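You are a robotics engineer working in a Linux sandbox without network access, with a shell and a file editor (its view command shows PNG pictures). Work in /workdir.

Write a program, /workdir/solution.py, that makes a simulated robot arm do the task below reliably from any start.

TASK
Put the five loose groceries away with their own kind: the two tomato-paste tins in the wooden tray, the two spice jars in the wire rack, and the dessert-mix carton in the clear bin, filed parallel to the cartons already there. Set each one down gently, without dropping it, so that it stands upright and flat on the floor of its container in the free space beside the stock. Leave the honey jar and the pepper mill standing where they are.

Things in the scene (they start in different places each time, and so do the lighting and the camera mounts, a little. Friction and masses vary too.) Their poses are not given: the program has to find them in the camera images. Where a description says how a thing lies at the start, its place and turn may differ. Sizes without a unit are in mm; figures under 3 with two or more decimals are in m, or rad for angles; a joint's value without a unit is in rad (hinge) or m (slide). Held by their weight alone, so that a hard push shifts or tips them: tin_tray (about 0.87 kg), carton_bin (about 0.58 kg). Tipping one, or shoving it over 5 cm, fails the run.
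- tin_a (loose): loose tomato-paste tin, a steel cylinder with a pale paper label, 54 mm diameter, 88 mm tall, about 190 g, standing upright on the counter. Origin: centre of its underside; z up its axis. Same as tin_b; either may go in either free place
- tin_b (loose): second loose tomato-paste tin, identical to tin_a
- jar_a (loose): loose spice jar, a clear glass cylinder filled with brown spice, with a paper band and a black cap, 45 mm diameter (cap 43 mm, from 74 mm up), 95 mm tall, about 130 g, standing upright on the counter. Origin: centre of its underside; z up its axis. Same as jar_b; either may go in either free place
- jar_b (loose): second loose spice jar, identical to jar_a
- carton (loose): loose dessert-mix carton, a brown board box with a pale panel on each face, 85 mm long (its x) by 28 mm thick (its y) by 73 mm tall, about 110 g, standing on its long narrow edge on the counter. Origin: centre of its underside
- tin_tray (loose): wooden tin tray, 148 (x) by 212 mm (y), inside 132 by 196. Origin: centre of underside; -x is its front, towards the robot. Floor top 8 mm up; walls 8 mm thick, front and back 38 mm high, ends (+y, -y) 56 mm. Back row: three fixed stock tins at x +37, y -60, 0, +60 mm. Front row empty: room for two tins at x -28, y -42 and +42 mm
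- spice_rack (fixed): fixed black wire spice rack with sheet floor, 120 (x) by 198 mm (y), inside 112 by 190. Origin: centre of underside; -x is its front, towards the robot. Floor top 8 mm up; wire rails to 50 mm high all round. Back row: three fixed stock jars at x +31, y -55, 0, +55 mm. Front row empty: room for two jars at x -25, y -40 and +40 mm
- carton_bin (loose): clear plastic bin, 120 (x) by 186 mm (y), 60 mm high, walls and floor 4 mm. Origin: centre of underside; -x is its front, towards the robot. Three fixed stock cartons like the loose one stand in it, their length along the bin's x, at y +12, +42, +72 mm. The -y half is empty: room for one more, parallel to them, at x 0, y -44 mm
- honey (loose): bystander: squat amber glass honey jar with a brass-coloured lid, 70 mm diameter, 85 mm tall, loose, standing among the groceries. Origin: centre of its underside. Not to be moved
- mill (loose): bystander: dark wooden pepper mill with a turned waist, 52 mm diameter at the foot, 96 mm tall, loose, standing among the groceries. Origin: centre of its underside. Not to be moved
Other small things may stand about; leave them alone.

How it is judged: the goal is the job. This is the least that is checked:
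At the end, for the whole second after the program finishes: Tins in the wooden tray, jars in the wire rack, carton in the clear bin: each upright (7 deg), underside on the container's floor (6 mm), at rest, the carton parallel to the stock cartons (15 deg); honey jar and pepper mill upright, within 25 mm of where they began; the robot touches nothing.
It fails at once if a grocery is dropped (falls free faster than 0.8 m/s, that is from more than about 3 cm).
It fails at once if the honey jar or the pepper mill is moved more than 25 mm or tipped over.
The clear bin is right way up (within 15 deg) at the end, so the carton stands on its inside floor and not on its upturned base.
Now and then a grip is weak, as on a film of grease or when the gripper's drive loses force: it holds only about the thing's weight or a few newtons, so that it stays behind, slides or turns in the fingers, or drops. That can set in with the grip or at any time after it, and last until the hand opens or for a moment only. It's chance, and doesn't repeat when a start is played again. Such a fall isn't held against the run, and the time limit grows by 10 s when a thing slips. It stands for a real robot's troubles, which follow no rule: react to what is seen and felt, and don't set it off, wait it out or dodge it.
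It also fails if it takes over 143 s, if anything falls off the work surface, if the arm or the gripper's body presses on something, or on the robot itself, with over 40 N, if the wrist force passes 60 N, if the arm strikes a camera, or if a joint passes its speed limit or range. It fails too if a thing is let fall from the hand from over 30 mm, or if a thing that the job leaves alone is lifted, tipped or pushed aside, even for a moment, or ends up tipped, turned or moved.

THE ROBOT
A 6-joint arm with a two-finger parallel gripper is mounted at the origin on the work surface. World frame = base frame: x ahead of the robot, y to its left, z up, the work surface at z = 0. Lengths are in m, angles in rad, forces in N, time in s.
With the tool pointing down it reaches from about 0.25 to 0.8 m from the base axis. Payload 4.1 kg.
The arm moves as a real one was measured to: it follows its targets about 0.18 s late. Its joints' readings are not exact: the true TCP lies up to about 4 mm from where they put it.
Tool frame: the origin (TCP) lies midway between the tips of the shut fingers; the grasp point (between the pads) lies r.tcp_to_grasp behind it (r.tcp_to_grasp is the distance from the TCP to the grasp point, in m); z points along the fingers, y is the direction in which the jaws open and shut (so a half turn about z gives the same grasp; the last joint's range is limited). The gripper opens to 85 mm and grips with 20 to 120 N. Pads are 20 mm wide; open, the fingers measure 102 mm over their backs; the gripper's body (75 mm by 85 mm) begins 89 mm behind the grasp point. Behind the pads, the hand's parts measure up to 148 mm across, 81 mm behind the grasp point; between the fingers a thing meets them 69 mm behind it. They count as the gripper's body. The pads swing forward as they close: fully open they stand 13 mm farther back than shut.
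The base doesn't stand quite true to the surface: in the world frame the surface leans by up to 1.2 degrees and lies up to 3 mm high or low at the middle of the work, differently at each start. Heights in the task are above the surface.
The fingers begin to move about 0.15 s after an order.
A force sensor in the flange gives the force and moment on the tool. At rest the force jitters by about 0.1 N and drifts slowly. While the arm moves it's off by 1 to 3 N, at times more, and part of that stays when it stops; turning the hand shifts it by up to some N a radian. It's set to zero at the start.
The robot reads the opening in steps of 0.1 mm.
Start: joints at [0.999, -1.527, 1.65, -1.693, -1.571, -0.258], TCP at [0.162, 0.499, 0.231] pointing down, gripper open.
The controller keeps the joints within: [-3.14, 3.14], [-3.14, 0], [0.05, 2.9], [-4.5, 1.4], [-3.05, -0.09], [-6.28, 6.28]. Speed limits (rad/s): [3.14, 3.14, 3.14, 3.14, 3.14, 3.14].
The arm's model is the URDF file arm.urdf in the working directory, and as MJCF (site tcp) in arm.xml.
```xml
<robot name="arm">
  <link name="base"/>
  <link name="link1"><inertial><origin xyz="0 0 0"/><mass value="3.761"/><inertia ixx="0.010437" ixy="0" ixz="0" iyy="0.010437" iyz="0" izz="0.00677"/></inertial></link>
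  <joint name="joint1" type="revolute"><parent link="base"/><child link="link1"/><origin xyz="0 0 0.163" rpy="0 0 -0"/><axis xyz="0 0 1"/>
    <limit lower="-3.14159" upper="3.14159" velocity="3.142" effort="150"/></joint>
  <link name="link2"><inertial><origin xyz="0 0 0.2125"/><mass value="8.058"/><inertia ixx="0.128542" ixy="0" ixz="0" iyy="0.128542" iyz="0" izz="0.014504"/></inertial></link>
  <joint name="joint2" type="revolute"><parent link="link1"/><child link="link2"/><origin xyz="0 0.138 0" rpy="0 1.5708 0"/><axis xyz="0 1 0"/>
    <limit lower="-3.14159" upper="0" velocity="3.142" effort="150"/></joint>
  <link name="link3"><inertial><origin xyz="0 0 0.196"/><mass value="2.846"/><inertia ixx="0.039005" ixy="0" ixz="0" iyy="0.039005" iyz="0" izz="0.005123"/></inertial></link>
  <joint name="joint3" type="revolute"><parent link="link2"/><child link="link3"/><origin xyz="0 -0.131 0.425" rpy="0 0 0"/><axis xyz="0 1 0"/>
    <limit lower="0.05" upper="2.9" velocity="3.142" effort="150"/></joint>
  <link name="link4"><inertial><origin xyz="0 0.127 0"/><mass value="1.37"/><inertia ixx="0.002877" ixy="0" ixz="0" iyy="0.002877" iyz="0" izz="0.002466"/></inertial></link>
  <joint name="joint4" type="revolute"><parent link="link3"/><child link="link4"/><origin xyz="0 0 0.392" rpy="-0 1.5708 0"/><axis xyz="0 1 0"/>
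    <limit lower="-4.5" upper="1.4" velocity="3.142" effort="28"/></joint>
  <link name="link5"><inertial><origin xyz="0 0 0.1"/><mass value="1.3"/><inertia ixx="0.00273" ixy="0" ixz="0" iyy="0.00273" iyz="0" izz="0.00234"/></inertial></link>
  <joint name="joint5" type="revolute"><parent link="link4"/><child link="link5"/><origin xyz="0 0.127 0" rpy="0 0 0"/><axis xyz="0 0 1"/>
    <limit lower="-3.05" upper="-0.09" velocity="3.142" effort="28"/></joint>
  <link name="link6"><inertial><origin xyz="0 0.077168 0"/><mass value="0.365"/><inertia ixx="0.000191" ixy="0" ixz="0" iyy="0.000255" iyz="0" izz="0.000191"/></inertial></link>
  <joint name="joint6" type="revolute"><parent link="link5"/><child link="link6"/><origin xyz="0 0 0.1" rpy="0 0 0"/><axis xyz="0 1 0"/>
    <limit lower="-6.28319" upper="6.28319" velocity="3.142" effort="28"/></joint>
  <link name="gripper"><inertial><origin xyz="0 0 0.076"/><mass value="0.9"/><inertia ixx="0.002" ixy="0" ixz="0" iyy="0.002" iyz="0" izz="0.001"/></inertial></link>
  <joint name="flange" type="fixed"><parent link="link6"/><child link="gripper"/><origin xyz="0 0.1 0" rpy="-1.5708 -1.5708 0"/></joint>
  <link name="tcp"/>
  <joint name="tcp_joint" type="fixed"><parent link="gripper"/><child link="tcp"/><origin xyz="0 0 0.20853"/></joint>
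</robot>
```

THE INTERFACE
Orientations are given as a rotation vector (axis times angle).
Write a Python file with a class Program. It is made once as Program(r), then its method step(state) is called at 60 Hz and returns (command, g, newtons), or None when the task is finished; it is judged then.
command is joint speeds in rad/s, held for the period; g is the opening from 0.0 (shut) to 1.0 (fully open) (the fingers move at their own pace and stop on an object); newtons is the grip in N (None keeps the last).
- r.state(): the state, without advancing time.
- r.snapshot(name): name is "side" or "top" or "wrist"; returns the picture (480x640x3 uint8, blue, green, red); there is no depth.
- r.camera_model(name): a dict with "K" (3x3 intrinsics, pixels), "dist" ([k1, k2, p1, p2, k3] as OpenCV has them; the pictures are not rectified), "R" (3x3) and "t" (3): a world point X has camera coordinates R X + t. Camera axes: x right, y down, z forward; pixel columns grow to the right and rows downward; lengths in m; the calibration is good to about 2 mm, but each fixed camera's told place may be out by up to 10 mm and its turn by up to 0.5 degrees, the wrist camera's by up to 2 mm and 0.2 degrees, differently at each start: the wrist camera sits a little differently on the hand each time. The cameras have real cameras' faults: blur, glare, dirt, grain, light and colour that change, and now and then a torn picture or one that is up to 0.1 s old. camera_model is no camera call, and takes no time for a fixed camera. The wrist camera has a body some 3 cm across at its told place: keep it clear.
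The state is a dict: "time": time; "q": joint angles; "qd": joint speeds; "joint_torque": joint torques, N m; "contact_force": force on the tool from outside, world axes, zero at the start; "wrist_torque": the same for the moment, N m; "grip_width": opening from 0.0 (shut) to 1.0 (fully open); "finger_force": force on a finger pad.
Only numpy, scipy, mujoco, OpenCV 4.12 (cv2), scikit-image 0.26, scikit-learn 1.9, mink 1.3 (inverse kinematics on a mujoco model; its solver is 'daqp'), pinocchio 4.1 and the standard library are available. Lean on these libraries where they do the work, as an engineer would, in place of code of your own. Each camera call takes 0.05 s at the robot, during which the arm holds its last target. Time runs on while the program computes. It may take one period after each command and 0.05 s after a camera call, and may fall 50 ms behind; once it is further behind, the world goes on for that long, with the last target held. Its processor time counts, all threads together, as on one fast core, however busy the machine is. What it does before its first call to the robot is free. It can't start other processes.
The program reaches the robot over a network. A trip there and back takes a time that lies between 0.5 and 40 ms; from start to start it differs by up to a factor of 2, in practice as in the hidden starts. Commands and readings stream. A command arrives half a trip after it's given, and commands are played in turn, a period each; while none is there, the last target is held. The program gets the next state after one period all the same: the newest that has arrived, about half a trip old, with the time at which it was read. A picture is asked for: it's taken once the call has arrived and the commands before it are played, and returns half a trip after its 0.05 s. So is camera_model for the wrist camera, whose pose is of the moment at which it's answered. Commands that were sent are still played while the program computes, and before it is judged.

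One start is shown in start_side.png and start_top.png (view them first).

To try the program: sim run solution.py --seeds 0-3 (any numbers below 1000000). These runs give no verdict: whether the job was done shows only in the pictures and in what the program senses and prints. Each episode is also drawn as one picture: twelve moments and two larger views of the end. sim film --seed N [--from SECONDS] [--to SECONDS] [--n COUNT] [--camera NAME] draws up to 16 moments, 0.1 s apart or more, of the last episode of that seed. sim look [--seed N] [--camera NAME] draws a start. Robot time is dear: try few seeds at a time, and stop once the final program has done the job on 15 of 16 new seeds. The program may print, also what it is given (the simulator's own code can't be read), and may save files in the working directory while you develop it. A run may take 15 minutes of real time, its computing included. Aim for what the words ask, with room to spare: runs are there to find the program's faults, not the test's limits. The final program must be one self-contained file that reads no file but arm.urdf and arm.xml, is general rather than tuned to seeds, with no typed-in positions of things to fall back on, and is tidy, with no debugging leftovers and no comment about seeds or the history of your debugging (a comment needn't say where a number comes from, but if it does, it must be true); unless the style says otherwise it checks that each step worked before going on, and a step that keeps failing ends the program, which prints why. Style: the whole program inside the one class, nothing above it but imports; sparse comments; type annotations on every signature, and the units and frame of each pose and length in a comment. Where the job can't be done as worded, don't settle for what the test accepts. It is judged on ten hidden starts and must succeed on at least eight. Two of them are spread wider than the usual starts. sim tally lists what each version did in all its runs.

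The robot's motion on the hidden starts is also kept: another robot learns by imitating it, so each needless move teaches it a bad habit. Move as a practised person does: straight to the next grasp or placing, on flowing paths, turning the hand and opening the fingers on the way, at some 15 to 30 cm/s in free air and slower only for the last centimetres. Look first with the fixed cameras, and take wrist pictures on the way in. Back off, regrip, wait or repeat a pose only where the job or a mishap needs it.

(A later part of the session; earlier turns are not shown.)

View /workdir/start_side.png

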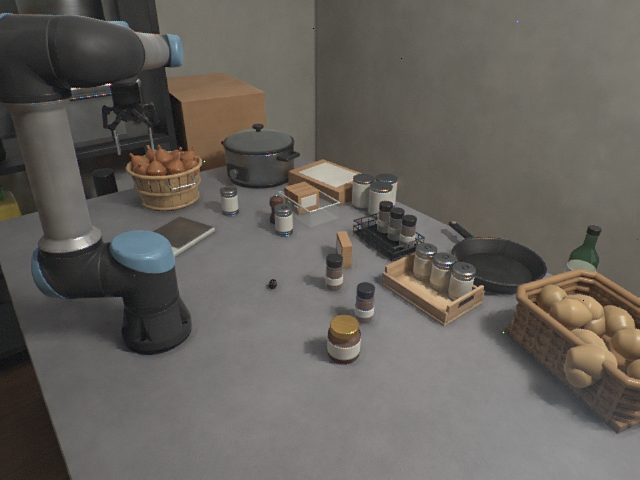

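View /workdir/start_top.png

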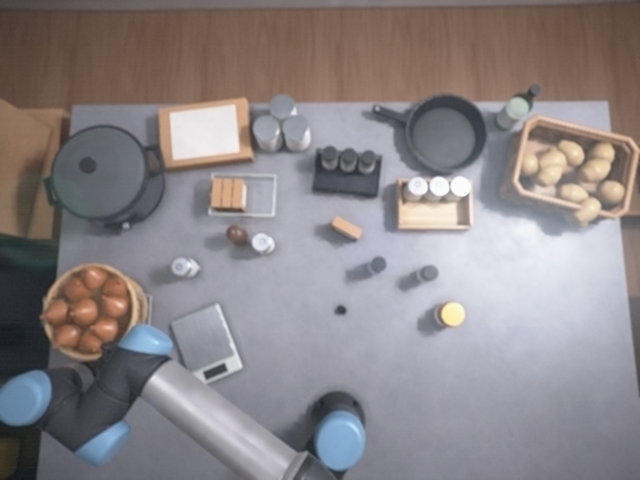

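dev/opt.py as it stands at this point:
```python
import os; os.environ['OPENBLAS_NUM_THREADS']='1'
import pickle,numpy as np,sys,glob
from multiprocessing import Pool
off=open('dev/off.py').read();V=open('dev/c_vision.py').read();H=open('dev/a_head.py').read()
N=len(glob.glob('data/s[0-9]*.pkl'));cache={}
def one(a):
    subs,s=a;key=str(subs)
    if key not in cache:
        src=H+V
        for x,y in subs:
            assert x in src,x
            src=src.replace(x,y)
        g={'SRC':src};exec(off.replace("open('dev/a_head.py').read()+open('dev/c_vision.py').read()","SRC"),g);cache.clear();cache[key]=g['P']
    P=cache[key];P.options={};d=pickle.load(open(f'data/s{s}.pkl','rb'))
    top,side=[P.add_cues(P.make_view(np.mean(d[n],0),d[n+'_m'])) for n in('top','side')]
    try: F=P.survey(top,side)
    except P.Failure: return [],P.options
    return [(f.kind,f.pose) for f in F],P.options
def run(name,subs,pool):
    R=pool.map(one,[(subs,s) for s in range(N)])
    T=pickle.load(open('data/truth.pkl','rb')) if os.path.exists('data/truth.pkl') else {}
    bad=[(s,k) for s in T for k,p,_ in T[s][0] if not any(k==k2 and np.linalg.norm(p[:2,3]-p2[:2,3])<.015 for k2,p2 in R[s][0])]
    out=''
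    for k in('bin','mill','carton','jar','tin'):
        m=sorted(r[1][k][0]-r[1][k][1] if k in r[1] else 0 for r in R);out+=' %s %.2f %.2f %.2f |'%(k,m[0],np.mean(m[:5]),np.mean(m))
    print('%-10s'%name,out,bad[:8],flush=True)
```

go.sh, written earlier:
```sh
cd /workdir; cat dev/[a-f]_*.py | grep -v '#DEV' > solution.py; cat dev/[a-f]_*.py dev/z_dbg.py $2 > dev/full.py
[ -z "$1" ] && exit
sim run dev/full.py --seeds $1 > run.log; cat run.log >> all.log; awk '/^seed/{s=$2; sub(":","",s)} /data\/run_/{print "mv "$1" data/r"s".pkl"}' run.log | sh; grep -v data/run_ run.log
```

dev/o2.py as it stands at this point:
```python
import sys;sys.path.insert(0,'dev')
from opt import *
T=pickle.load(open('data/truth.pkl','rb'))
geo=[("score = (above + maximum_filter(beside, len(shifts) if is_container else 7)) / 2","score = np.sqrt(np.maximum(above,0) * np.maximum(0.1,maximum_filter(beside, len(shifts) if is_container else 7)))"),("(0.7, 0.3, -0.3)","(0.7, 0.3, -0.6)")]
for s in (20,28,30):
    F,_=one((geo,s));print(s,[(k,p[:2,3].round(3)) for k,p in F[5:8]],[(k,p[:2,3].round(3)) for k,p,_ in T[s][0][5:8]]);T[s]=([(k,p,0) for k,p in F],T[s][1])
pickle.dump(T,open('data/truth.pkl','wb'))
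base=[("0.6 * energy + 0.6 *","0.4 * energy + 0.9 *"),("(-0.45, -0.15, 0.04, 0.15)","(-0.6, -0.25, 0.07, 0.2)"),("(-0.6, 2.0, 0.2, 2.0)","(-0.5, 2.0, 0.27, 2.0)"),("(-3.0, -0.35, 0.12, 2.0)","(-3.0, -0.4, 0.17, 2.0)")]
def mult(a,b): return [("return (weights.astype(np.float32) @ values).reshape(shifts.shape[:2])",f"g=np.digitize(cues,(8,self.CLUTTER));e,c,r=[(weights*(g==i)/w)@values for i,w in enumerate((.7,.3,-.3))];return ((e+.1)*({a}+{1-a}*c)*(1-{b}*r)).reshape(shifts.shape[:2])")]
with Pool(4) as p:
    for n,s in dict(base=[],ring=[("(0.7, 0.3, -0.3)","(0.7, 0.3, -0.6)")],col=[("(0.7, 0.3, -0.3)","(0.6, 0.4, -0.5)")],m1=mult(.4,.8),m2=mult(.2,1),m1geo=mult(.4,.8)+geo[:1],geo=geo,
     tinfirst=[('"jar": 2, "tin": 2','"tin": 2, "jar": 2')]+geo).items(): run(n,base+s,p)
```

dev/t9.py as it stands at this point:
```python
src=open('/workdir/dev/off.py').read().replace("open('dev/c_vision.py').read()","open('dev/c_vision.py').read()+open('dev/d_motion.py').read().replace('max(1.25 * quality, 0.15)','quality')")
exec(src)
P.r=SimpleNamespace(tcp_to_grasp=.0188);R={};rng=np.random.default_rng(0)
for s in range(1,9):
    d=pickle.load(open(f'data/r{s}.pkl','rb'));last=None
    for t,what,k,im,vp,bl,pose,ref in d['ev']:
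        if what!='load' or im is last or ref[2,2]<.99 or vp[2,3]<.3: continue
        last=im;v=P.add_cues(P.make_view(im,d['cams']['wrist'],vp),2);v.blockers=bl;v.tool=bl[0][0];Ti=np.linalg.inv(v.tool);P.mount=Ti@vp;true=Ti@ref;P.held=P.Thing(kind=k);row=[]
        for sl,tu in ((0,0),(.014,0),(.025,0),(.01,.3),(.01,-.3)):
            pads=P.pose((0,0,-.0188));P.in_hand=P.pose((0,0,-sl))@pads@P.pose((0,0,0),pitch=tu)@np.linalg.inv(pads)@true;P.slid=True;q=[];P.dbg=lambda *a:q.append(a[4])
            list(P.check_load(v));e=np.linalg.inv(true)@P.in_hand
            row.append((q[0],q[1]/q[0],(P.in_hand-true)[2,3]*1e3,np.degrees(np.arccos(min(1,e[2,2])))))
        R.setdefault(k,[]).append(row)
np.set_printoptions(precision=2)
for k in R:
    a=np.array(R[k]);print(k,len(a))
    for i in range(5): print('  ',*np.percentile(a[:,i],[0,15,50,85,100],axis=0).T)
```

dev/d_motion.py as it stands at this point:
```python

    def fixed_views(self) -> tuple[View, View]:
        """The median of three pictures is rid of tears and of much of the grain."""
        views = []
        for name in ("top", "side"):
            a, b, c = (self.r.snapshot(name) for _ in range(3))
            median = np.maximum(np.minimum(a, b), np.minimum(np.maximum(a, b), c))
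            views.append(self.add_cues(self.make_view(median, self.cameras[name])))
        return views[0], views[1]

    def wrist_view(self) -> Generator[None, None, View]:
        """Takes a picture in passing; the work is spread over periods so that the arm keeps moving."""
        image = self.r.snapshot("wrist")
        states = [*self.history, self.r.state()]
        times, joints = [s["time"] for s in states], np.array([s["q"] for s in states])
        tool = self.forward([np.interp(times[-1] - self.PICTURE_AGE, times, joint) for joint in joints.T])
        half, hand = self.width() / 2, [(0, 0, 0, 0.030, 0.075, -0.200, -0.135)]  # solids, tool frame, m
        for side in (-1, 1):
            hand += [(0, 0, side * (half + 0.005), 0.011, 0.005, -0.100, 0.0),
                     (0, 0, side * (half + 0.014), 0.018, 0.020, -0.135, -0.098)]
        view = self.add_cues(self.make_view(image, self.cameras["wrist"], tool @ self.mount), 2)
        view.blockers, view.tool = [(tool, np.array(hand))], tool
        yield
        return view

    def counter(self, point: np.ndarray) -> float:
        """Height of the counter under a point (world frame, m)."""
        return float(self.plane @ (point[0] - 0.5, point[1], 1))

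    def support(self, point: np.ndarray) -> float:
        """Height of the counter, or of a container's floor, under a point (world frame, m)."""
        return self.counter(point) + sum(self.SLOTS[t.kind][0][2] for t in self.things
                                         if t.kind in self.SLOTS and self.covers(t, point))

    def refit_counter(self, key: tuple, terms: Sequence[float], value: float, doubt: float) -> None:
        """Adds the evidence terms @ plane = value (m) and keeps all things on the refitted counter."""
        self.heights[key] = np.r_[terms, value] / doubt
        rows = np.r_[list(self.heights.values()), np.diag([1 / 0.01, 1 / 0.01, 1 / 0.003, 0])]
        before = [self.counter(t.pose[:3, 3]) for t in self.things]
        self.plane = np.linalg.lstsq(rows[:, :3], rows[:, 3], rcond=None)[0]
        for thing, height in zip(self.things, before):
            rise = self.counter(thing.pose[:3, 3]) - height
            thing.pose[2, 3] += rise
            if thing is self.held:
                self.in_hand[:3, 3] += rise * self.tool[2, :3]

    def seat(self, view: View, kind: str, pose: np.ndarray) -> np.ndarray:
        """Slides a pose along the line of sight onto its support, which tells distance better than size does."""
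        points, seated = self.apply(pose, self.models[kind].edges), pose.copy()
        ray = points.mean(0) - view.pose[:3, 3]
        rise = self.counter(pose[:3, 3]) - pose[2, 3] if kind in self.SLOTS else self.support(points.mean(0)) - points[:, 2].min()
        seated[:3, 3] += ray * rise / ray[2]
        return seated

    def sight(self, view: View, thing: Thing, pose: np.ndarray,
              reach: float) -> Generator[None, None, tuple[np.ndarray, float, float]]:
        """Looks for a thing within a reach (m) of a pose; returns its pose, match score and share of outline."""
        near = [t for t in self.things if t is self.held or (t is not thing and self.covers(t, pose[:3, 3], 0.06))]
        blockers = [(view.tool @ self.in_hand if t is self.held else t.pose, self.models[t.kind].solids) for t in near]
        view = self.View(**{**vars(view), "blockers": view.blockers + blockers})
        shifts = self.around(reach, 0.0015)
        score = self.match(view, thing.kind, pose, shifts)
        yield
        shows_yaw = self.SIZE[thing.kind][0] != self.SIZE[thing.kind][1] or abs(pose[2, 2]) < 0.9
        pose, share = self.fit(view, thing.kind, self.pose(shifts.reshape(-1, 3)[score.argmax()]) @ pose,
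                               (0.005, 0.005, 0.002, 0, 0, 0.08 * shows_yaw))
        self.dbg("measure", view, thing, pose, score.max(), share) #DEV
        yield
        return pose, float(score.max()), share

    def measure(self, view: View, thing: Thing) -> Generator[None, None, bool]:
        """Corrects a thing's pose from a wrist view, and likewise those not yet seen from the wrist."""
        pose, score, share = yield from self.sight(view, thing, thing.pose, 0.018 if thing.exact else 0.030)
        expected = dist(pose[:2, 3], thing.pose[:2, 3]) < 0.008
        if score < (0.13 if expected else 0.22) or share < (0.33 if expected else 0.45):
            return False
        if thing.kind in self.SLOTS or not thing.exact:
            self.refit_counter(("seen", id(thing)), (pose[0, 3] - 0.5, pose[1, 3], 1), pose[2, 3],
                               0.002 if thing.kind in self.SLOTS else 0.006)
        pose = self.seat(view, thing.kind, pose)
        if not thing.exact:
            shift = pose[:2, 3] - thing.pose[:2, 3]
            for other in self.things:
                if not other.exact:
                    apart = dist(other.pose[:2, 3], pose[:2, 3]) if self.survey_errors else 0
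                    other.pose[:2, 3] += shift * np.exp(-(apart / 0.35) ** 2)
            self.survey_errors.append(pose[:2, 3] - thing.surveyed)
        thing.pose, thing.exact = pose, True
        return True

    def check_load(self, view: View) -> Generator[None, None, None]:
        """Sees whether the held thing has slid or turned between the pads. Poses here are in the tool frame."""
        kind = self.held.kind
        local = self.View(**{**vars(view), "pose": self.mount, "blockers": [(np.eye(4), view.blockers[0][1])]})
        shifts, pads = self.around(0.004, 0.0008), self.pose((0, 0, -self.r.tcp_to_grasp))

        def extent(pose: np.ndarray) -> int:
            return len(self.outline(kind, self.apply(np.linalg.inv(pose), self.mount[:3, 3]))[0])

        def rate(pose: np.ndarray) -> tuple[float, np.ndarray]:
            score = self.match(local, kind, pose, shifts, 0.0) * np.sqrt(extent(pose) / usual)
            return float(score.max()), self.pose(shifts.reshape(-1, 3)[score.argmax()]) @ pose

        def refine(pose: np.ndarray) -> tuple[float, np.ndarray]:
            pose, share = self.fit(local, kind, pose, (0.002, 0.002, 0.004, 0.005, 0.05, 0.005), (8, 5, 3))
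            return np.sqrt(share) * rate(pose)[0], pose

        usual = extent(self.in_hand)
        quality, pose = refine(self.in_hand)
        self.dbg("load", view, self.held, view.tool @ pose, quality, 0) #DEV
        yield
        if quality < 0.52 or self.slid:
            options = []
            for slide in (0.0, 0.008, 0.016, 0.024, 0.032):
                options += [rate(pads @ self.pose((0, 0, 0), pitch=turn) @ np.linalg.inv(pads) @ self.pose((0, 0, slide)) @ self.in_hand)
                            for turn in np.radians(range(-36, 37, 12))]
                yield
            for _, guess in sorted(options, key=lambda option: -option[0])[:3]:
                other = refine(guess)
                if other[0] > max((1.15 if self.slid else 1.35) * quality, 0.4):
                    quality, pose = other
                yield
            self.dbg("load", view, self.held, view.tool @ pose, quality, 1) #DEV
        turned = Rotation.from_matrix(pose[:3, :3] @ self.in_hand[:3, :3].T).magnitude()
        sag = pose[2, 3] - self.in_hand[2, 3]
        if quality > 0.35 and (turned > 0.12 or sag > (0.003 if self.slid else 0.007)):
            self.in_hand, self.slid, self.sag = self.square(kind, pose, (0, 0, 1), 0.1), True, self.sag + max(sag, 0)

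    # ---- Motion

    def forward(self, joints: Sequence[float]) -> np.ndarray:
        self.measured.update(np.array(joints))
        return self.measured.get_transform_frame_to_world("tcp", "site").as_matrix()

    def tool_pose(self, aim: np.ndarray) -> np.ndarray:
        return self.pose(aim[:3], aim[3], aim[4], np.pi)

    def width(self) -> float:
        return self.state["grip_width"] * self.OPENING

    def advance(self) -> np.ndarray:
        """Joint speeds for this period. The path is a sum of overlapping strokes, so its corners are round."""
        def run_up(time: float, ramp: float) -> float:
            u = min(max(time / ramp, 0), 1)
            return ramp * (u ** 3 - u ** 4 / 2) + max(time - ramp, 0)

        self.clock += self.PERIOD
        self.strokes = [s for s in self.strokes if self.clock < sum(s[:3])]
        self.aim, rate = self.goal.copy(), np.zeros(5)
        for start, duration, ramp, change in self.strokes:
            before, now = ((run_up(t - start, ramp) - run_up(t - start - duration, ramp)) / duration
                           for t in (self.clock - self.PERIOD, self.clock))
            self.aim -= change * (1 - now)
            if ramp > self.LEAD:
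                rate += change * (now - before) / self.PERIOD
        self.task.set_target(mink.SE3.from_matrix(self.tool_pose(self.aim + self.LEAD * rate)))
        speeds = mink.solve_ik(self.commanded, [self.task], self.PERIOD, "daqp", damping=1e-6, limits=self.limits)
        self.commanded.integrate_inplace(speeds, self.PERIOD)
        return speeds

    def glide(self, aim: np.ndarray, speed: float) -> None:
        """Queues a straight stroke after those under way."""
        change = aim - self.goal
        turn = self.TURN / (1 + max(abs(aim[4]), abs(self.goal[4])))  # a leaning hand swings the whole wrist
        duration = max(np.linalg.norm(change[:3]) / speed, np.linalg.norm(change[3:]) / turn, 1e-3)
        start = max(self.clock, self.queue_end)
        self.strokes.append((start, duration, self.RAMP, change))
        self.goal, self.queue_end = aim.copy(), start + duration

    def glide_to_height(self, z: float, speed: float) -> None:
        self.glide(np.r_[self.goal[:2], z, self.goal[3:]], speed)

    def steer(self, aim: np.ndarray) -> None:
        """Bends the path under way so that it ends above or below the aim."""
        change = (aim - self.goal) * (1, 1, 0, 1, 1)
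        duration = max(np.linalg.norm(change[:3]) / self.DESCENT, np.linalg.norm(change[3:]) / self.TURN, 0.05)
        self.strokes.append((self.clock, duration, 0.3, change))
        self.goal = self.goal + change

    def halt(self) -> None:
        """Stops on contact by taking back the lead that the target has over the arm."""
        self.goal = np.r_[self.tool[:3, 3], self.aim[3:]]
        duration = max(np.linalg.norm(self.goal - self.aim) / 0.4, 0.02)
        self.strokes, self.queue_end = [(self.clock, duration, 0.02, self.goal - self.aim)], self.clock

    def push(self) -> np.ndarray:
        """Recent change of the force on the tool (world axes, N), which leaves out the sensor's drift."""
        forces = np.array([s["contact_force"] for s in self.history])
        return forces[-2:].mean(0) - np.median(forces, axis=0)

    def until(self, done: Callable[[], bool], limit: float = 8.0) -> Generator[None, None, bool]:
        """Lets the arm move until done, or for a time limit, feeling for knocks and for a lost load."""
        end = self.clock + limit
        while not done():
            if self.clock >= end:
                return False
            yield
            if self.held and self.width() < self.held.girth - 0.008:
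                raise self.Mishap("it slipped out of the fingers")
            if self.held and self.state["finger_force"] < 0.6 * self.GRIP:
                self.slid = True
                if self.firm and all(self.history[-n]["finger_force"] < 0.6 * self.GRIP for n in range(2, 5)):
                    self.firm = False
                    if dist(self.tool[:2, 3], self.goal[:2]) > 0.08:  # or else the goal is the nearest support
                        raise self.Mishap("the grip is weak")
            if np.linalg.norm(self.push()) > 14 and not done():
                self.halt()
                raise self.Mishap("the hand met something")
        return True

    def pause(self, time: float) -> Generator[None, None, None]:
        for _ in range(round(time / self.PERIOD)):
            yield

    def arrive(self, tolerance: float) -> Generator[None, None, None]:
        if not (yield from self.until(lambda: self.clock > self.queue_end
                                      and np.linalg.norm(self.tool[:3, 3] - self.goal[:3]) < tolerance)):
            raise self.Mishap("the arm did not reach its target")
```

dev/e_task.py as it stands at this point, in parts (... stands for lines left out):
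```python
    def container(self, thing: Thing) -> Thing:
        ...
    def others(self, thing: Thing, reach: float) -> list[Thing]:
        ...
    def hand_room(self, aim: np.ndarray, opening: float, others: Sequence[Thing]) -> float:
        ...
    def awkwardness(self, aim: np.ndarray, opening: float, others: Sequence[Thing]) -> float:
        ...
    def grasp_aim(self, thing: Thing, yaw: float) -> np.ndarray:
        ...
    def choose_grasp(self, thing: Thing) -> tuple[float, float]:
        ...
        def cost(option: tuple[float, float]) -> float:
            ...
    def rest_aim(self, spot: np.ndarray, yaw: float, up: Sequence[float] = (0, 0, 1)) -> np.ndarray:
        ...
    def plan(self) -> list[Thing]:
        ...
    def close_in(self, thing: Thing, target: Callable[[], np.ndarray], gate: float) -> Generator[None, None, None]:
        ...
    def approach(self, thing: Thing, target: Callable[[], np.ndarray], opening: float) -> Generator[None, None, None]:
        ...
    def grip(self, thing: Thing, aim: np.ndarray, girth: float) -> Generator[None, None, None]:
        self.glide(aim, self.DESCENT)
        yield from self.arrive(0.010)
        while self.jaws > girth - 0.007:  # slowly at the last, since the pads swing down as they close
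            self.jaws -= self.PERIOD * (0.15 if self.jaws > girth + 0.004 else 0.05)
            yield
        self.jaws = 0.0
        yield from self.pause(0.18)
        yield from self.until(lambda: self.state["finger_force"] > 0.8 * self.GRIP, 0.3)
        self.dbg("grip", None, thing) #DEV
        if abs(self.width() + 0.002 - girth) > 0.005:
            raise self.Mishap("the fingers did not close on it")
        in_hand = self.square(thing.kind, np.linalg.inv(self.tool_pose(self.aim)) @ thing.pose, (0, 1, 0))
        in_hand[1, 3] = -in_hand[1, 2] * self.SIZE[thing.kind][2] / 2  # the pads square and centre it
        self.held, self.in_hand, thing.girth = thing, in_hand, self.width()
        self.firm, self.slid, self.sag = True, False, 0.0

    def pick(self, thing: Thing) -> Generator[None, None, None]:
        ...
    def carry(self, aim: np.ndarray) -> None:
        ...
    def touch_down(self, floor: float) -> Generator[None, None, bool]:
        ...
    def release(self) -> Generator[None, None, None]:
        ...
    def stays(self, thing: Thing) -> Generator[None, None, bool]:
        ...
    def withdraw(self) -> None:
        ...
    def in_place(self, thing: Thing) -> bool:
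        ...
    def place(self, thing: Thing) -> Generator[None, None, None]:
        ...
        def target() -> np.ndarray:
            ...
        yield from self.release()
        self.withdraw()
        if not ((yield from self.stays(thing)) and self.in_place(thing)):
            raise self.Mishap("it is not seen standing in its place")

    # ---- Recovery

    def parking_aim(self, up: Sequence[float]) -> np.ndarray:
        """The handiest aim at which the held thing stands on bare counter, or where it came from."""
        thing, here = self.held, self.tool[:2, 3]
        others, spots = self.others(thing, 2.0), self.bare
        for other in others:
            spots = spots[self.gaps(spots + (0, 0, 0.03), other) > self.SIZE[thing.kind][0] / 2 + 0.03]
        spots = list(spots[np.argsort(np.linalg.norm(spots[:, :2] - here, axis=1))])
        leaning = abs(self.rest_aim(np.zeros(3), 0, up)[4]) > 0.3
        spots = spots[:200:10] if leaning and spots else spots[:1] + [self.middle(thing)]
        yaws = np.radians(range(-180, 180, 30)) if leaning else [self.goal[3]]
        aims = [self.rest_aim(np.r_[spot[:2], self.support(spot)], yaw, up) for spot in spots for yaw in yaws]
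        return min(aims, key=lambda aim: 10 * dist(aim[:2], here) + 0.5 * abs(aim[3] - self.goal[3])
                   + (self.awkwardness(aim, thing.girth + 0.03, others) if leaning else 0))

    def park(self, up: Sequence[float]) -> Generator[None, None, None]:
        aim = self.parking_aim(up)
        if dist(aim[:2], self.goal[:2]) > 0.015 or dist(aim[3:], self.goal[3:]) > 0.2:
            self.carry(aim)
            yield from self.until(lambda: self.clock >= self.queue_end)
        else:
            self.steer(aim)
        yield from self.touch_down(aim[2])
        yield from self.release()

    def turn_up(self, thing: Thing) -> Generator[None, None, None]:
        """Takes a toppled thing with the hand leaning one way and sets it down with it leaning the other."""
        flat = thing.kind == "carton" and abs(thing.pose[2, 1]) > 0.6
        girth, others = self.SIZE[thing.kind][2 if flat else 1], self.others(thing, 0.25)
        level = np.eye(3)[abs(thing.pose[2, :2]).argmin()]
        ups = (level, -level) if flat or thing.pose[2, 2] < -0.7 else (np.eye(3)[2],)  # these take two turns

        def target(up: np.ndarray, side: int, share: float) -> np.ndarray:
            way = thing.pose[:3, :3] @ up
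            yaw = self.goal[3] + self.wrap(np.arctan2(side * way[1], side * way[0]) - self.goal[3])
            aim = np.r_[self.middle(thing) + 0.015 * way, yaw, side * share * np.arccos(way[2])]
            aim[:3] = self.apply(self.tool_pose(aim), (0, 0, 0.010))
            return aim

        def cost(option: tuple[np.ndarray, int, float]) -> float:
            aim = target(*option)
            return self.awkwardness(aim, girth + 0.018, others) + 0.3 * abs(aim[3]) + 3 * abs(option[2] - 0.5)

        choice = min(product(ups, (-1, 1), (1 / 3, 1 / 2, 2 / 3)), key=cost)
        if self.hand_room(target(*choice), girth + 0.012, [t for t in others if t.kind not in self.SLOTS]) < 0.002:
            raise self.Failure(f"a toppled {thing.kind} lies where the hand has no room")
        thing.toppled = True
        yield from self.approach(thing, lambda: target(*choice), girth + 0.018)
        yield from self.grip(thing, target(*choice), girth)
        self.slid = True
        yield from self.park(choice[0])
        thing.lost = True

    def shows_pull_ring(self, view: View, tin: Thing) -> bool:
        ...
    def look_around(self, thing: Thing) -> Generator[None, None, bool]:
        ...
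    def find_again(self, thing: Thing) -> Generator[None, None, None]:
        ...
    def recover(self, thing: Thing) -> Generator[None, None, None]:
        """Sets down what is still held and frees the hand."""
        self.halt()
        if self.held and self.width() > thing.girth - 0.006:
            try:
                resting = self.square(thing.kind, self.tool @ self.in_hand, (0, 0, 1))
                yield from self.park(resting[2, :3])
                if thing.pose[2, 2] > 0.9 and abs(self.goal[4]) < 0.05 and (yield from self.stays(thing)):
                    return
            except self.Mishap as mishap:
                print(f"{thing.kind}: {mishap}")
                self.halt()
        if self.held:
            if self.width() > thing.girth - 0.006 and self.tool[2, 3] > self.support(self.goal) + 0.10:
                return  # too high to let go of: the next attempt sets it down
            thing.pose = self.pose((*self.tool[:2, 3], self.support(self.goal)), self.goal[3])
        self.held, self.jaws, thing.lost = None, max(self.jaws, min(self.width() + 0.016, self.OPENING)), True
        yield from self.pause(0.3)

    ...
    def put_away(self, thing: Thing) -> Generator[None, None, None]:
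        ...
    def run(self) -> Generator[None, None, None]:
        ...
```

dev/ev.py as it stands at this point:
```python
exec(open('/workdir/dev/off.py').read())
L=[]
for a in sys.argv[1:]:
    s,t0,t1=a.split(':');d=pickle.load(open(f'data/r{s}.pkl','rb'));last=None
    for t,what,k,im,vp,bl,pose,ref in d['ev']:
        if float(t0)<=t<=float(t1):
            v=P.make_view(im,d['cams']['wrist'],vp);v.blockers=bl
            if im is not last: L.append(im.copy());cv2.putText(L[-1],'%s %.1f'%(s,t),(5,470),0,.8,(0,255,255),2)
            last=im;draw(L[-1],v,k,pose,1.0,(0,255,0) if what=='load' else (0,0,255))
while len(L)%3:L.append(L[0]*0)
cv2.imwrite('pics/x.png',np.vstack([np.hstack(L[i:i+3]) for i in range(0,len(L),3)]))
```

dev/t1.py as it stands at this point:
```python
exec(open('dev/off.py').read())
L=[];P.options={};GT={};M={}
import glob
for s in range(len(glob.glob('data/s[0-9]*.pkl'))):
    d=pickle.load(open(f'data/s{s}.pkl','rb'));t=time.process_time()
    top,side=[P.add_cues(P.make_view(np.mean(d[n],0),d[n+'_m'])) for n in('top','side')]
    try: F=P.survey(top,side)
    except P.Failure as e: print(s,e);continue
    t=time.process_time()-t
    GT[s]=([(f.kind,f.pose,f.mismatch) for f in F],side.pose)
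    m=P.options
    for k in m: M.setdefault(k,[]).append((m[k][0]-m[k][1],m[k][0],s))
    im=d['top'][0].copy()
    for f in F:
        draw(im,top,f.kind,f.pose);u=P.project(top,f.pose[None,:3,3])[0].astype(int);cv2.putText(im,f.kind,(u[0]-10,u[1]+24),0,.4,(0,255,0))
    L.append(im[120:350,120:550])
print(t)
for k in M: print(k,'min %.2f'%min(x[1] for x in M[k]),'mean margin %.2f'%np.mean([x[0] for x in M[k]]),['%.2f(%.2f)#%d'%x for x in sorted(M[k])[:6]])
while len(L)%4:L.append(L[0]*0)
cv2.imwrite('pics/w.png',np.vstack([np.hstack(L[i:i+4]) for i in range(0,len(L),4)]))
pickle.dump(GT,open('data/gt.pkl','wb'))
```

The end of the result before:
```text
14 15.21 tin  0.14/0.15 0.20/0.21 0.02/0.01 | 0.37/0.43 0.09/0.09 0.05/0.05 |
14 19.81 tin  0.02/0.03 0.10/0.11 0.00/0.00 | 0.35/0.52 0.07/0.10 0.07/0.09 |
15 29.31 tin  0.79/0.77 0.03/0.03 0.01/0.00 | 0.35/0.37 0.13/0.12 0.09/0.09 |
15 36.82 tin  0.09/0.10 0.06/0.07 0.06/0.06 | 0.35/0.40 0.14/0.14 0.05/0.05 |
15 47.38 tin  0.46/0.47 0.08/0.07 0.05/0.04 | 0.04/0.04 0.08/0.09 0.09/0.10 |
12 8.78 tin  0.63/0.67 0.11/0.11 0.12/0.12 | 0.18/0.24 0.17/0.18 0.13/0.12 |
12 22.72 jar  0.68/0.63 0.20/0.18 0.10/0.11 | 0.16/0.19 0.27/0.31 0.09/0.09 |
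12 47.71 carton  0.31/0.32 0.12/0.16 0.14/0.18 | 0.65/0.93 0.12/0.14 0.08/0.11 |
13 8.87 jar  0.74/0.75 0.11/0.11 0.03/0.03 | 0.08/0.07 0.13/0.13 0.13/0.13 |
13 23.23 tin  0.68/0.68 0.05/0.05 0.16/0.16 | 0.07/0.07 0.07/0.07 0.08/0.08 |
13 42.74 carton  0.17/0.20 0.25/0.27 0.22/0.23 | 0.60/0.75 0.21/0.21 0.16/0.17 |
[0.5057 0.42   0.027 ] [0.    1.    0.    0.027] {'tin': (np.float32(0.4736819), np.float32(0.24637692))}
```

```bash
cd /workdir; sed -i 's/"carton" else 0.28/"carton" else 0.25/' dev/e_task.py; python3 - <<'E'
import sys;sys.path.insert(0,'dev')
from opt import *
T=pickle.load(open('data/truth.pkl','rb'));print([p[:2,3] for k,p in one(([],1))[0] if k=='jar'],[p[:2,3] for k,p,_ in T[1][0] if k=='jar'])
E
sh dev/go.sh 16-17 dev/h_lay.py | grep -v " load \|measure "
```

```text
[array([ 0.5384, -0.1355]), array([0.4679, 0.2359])] [array([ 0.5367, -0.1359]), array([0.4791, 0.2479])]
seed 16: ran (118.09 s, 1.67 s of it while the program computed)
  peaks (forces smoothed over 0.04 s; joint_speed as a share of its limit): {'wrist_N': 14.79, 'joint_speed': 0.41}
  printed:
    LAY tin
    6.83 grip tin w 51.4 ff 25.2  [1.3 0.7 5.9] [-0.2  0.3  0.3]
    11.91 touch tin w 51.3 ff 26.8 1.0554043593331528 [-1.   1.   4.6] [-0.2  0.3  0.3]
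    look [0.4853670941848381] True [0. 1. 0.] [438.9  85.3  28. ]
    16.93 grip tin w 52.1 ff 24.8  [-0.9 -1.3  9. ] [-0.2  0.3  0.3]
    22.23 touch tin w 52.0 ff 26.6 -0.2256306355454818 [-0.1 -0.5  4.7] [-0.2  0.3  0.3]
    look [0.7708257391339256, 0.594421190628107] False [ 0. -0.  1.] [438.8  86.7  44.4]
    ring 0.0
    28.90 grip tin w 50.1 ff 24.2  [0.5 2.1 9.7] [-0.2  0.3  0.3]
    35.03 touch tin w 49.8 ff 26.6 0.34196235844025785 [-0.3 -0.3  3.1] [-0.2  0.3  0.3]
    look [0.6099539407661984, 0.4467852749266066] False [1. 0. 0.] [439.3  85.6  28.1]
    40.57 grip tin w 52.1 ff 24.8  [-1.  -1.3  8.5] [-0.2  0.3  0.3]
    45.90 touch tin w 52.0 ff 26.7 -0.6245431616938718 [-0.7 -0.2  4.3] [-0.2  0.3  0.3]
    look [0.7341328859329225, 0.49932676203110643] False [ 0. -0.  1.] [439.2  86.1  44.4]
    ring 0.17608566329565734
    51.57 grip tin w 52.7 ff 25.6  [-0.2  0.1  4.8] [-0.2  0.3  0.3]
    54.76 touch tin w 52.7 ff 27.5 -1.8273396122760048 [ 0.3 -0.4  4.1] [4.6 5.5 2.4]
    LAY jar
    59.26 grip jar w 42.6 ff 25.9  [-0.   0.2  2. ] [0.2 1.8 3.3]
    65.08 touch jar w 42.6 ff 26.2 0.46919858197233544 [-1.5 -0.1  6.3] [0.2 1.8 3.3]
    look [0.520731157119121] True [0. 1. 0.] [519.7 122.8  25.2]
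    73.58 grip jar w 42.9 ff 25.4  [-0.6  0.   3.4] [0.2 1.8 3.3]
    79.85 touch jar w 42.9 ff 25.9 3.0024739212565765 [-1.   0.2  3.4] [0.2 1.8 3.3]
    look [0.8721958754667596, 0.7121221542358399] False [-0. -0.  1.] [518.2 120.1  51. ]
    84.83 grip jar w 43.1 ff 25.2  [-0.2 -0.1  5. ] [0.2 1.8 3.3]
    88.56 touch jar w 43.0 ff 26.4 3.6704571691044268 [-1.1  0.3  3.8] [ 1.9 -1.3  3.8]
    FAKE
    91.69 grip jar w 43.1 ff 24.8  [0.  0.1 5.5] [ 5.2 -5.9  3.3]
    jar: the grip is weak
       at 93.175
    94.83 touch jar w 43.1 ff 5.0 0.36586350375701626 [-0.2  0.7  5. ] [ 5.2 -5.9  3.3]
    95.62 grip jar w 43.1 ff 25.2  [1.5 0.1 4.6] [ 5.2 -5.9  3.3]
    98.47 touch jar w 43.1 ff 26.5 0.6972985779627738 [-0.1  0.6  5.3] [ 5.8 -7.4  4.2]
    FAKE
    101.29 grip tin w 52.7 ff 26.1  [-0.2  0.9  4.7] [ 5.9 -7.3  4.1]
    tin: the grip is weak
       at 102.775
    104.39 touch tin w 52.6 ff 5.0 -0.4772741345058437 [-1.4  0.4  5.5] [ 5.9 -7.3  4.1]
    105.18 grip tin w 52.6 ff 26.1  [ 0.8 -0.1  0.5] [ 5.9 -7.3  4.1]
    108.79 touch tin w 52.6 ff 27.2 -0.485154369772256 [-0.8 -0.6  4.6] [ 5.7 -7.5  4. ]
    FAKE
    112.14 grip carton w 27.1 ff 24.3  [-1.5  1.   3.7] [ 5.  -8.1  4. ]
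    115.31 touch carton w 27.1 ff 5.0 -0.048709548430884986 [-0.9  0.4  5.3] [ 5.6 -8.2  4.7]
seed 17: ran (53.85 s, 1.3 s of it while the program computed)
  peaks (forces smoothed over 0.04 s; joint_speed as a share of its limit): {'wrist_N': 15.65, 'joint_speed': 0.43}
  printed:
    LAY jar
    6.56 grip jar w 42.5 ff 25.6  [-0.1 -0.4  2.3] [-0.1  1.9  0.5]
    9.14 touch jar w 41.8 ff 32.6 2.714575087609257 [-0.1 -0.8  3.6] [-0.1  1.9  0.5]
    look [0.34757058945569125, 0.26920126054597937] False [ 0. -0.  1.] [519.8 318.   48.6]
    14.53 grip jar w 43.4 ff 25.3  [-0.4  0.2  4.7] [-0.1  1.9  0.5]
    18.04 touch jar w 42.7 ff 34.1 -1.0468570418974976 [-0.2 -0.3  2.7] [3.8 0.4 2.2]
    FAKE
    21.11 grip carton w 27.1 ff 25.1  [-1.   0.8  3.9] [4.1 0.4 2. ]
    carton: the grip is weak
       at 22.5917
    24.32 touch carton w 27.1 ff 5.0 2.251822696739448 [ 0.2 -0.1  5.9] [4.1 0.4 2. ]
    25.15 grip carton w 27.1 ff 24.7  [ 0.5  5.3 14.5] [4.1 0.4 2. ]
    carton: the hand met something
       at 25.1667
    25.17 touch carton w 27.1 ff 24.7 1.2629768317775174 [ 0.4  5.2 14.8] [4.1 0.4 2. ]
    25.98 grip carton w 27.1 ff 24.7  [-3.4  2.2 11.5] [4.1 0.4 2. ]
    28.82 touch carton w 27.1 ff 25.3 1.333812139353574 [-0.2 -0.8  6.1] [ 7.4 11.2  2.8]
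    FAKE
    32.21 grip jar w 43.1 ff 24.6  [-0.8 -0.1  6.8] [10.1 12.3  2.3]
    jar: the grip is weak
       at 33.6917
    35.64 touch jar w 43.0 ff 5.0 0.3178941970409799 [-1.3 -0.2  6. ] [10.1 12.3  2.3]
    36.47 grip jar w 43.1 ff 24.6  [ 1.2 -0.   6.2] [10.1 12.3  2.3]
    39.54 touch jar w 43.0 ff 26.4 -0.8811924824520534 [-0.6 -0.   6. ] [10.6 11.7  2.5]
    LAY tin
    45.29 grip tin w 50.8 ff 25.9  [-0.7  0.4  4.2] [ 8.9 12.3  2.7]
    49.58 touch tin w 50.8 ff 26.9 1.9737187618802492 [-0.6  0.1  4.4] [ 8.9 12.3  2.7]
    look [0.23648767085636363, 0.2762230852959861, 0.28902970869606787] True [0. 1. 0.] [ 520.9 -117.4   29.1]
    Stopped: a toppled tin lies where the hand has no room.
seed 16 drawn, picture: /workdir/pics/film_63_16.png
seed 17 drawn, picture: /workdir/pics/film_63_17.png
2 run
```

```bash
cd /workdir; python3 dev/ev.py 17:11:13 17:50:60; python3 - <<'E'
exec(open('/workdir/dev/ed.py').read())
ed('d_motion.py',"            if np.linalg.norm(self.push()) > 14 and not done():","            if np.linalg.norm(np.maximum(self.push(), (-np.inf, -np.inf, 0))) > 14 and not done():",
"    def push(self)",'''    def tare(self) -> None:
        while len(self.history) > 4:
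            self.history.popleft()

    def push(self)''')
ed('e_task.py',"        self.firm, self.slid, self.sag = True, False, 0.0\n","        self.firm, self.slid, self.sag = True, False, 0.0\n        self.tare()\n",
'''frees the hand."""
        self.halt()
''','''frees the hand."""
        self.halt()
        self.tare()
''',
("    def parking_aim","        leaning = "),'''    def parking_aim(self, up: Sequence[float], room: float) -> np.ndarray:
        """The handiest aim at which the held thing stands on bare counter with room (m) around it."""
        thing, here = self.held, self.tool[:2, 3]
        others, spots = self.others(thing, 2.0), np.r_[self.bare, [self.middle(thing) * (1, 1, 0)]]
        free = np.min([self.gaps(spots + (0, 0, 0.04), t) for t in others], axis=0) - self.SIZE[thing.kind][0] / 2
        free[-1] = max(free[-1], 0.03)  # it fits where it came from
        spots = sorted(spots[free >= min(room, free.max())], key=lambda spot: dist(spot[:2], here))
''',"spots[:200:10] if leaning and spots else spots[:1] + [self.middle(thing)]","spots[:200:10] if leaning else spots[:1]",
"def park(self, up: Sequence[float])","def park(self, up: Sequence[float], room: float = 0.03)","self.parking_aim(up)","self.parking_aim(up, room)",
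("        if self.hand_room(target(*choice)","        thing.toppled = True"),'''        cramped = self.awkwardness(target(*choice), girth + 0.018, others) > 3.5
        if cramped:  # lifts it straight out to where there is room
            choice = min(product(ups, (-1, 1), (0,)), key=cost)
            if self.hand_room(target(*choice), girth + 0.010, [t for t in others if t.kind in ("honey", "mill")]) < 0.001:
                raise self.Failure(f"a toppled {thing.kind} lies too close to a bystander")
''',"lambda: target(*choice), girth + 0.018)","lambda: target(*choice), girth + (0.010 if cramped else 0.018))",
"        yield from self.park(choice[0])\n","        yield from self.park(self.resting_axis(), 0.09) if cramped else self.park(choice[0])\n",
"""                resting = self.square(thing.kind, self.tool @ self.in_hand, (0, 0, 1))
                yield from self.park(resting[2, :3])""","                yield from self.park(self.resting_axis())",
"    def park(",'''    def resting_axis(self) -> np.ndarray:
        """The held thing's own axis that is most nearly up."""
        return self.square(self.held.kind, self.tool @ self.in_hand, (0, 0, 1))[2, :3]

    def park(''')
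E
cat > dev/sum.py <<'E'
import re,sys,pickle,cv2,numpy as np,glob,os
L=[]
for b in re.split(r'(?m)^(?=seed \d+:)',open('run.log').read())[1:]:
    s=int(re.match(r'seed (\d+)',b)[1]);ls=b.split('\n');print(ls[0],ls[1].split('): ')[-1])
    print('   touch',[round(float(m),1) for m in re.findall(r'touch \w+ w \S+ ff \S+ (\S+)',b)],'pics',b.count('measure'),'min sc/sup',min(re.findall(r'measure.* sc (\S+)',b),default=0),min(re.findall(r'measure.* sup (\S+)',b),default=0))
    for l in ls[3:]:
        if l.strip() and not re.match(r'\s+[\d.]+ (measure|load|grip|touch)|\s+data/|seed|\d+ run',l): print(l)
    if os.path.exists(f'data/r{s}.pkl'):
        e=pickle.load(open(f'data/r{s}.pkl','rb'))['end'];f=cv2.imread(max(glob.glob(f'pics/film_*_{s}.png'),key=os.path.getmtime))
        o=np.hstack([cv2.resize(e[0][130:330,130:530],None,fx=1.7,fy=1.7),cv2.resize(e[1][150:350,170:530],None,fx=1.7,fy=1.7),cv2.resize(f[675:,:600],(453,340))]);cv2.putText(o,str(s),(5,25),0,1,(0,0,255),2);L.append(o)
cv2.imwrite('pics/w.png',np.vstack(L))
E
sh dev/go.sh 100-105 >/dev/null; python3 dev/sum.py
```

View /workdir/pics/w.png

View /workdir/pics/x.png

```text
seed 100: ran (36.68 s, 0.74 s of it while the program computed) {'wrist_N': 12.38, 'joint_speed': 0.29}
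   touch [-0.5, 0.3, 0.6, 1.6, 1.2] pics 22 min sc/sup 0.27 0.40
seed 101: ran (37.54 s, 1.06 s of it while the program computed) {'wrist_N': 21.81, 'joint_speed': 0.29}
   touch [6.3, -0.1, 2.3, 0.9, 0.9] pics 19 min sc/sup 0.32 0.50
seed 102: ran (38.28 s, 0.96 s of it while the program computed) {'wrist_N': 11.81, 'joint_speed': 0.51}
   touch [1.4, -0.6, 2.4, 1.7, 1.8] pics 21 min sc/sup 0.29 0.62
seed 103: ran (35.98 s, 1.04 s of it while the program computed) {'wrist_N': 12.99, 'joint_speed': 0.31}
   touch [1.0, 0.3, -0.2, 1.9, 0.1] pics 19 min sc/sup 0.29 0.65
seed 104: ran (35.73 s, 1.03 s of it while the program computed) {'wrist_N': 11.17, 'joint_speed': 0.38}
   touch [-0.7, -1.0, 0.9, 0.7, 0.7] pics 17 min sc/sup 0.48 0.56
seed 105: ran (39.83 s, 0.92 s of it while the program computed) {'wrist_N': 16.17, 'joint_speed': 0.27}
   touch [-4.6, -1.0, 0.7, -0.7, -0.5] pics 18 min sc/sup 0.37 0.59
```

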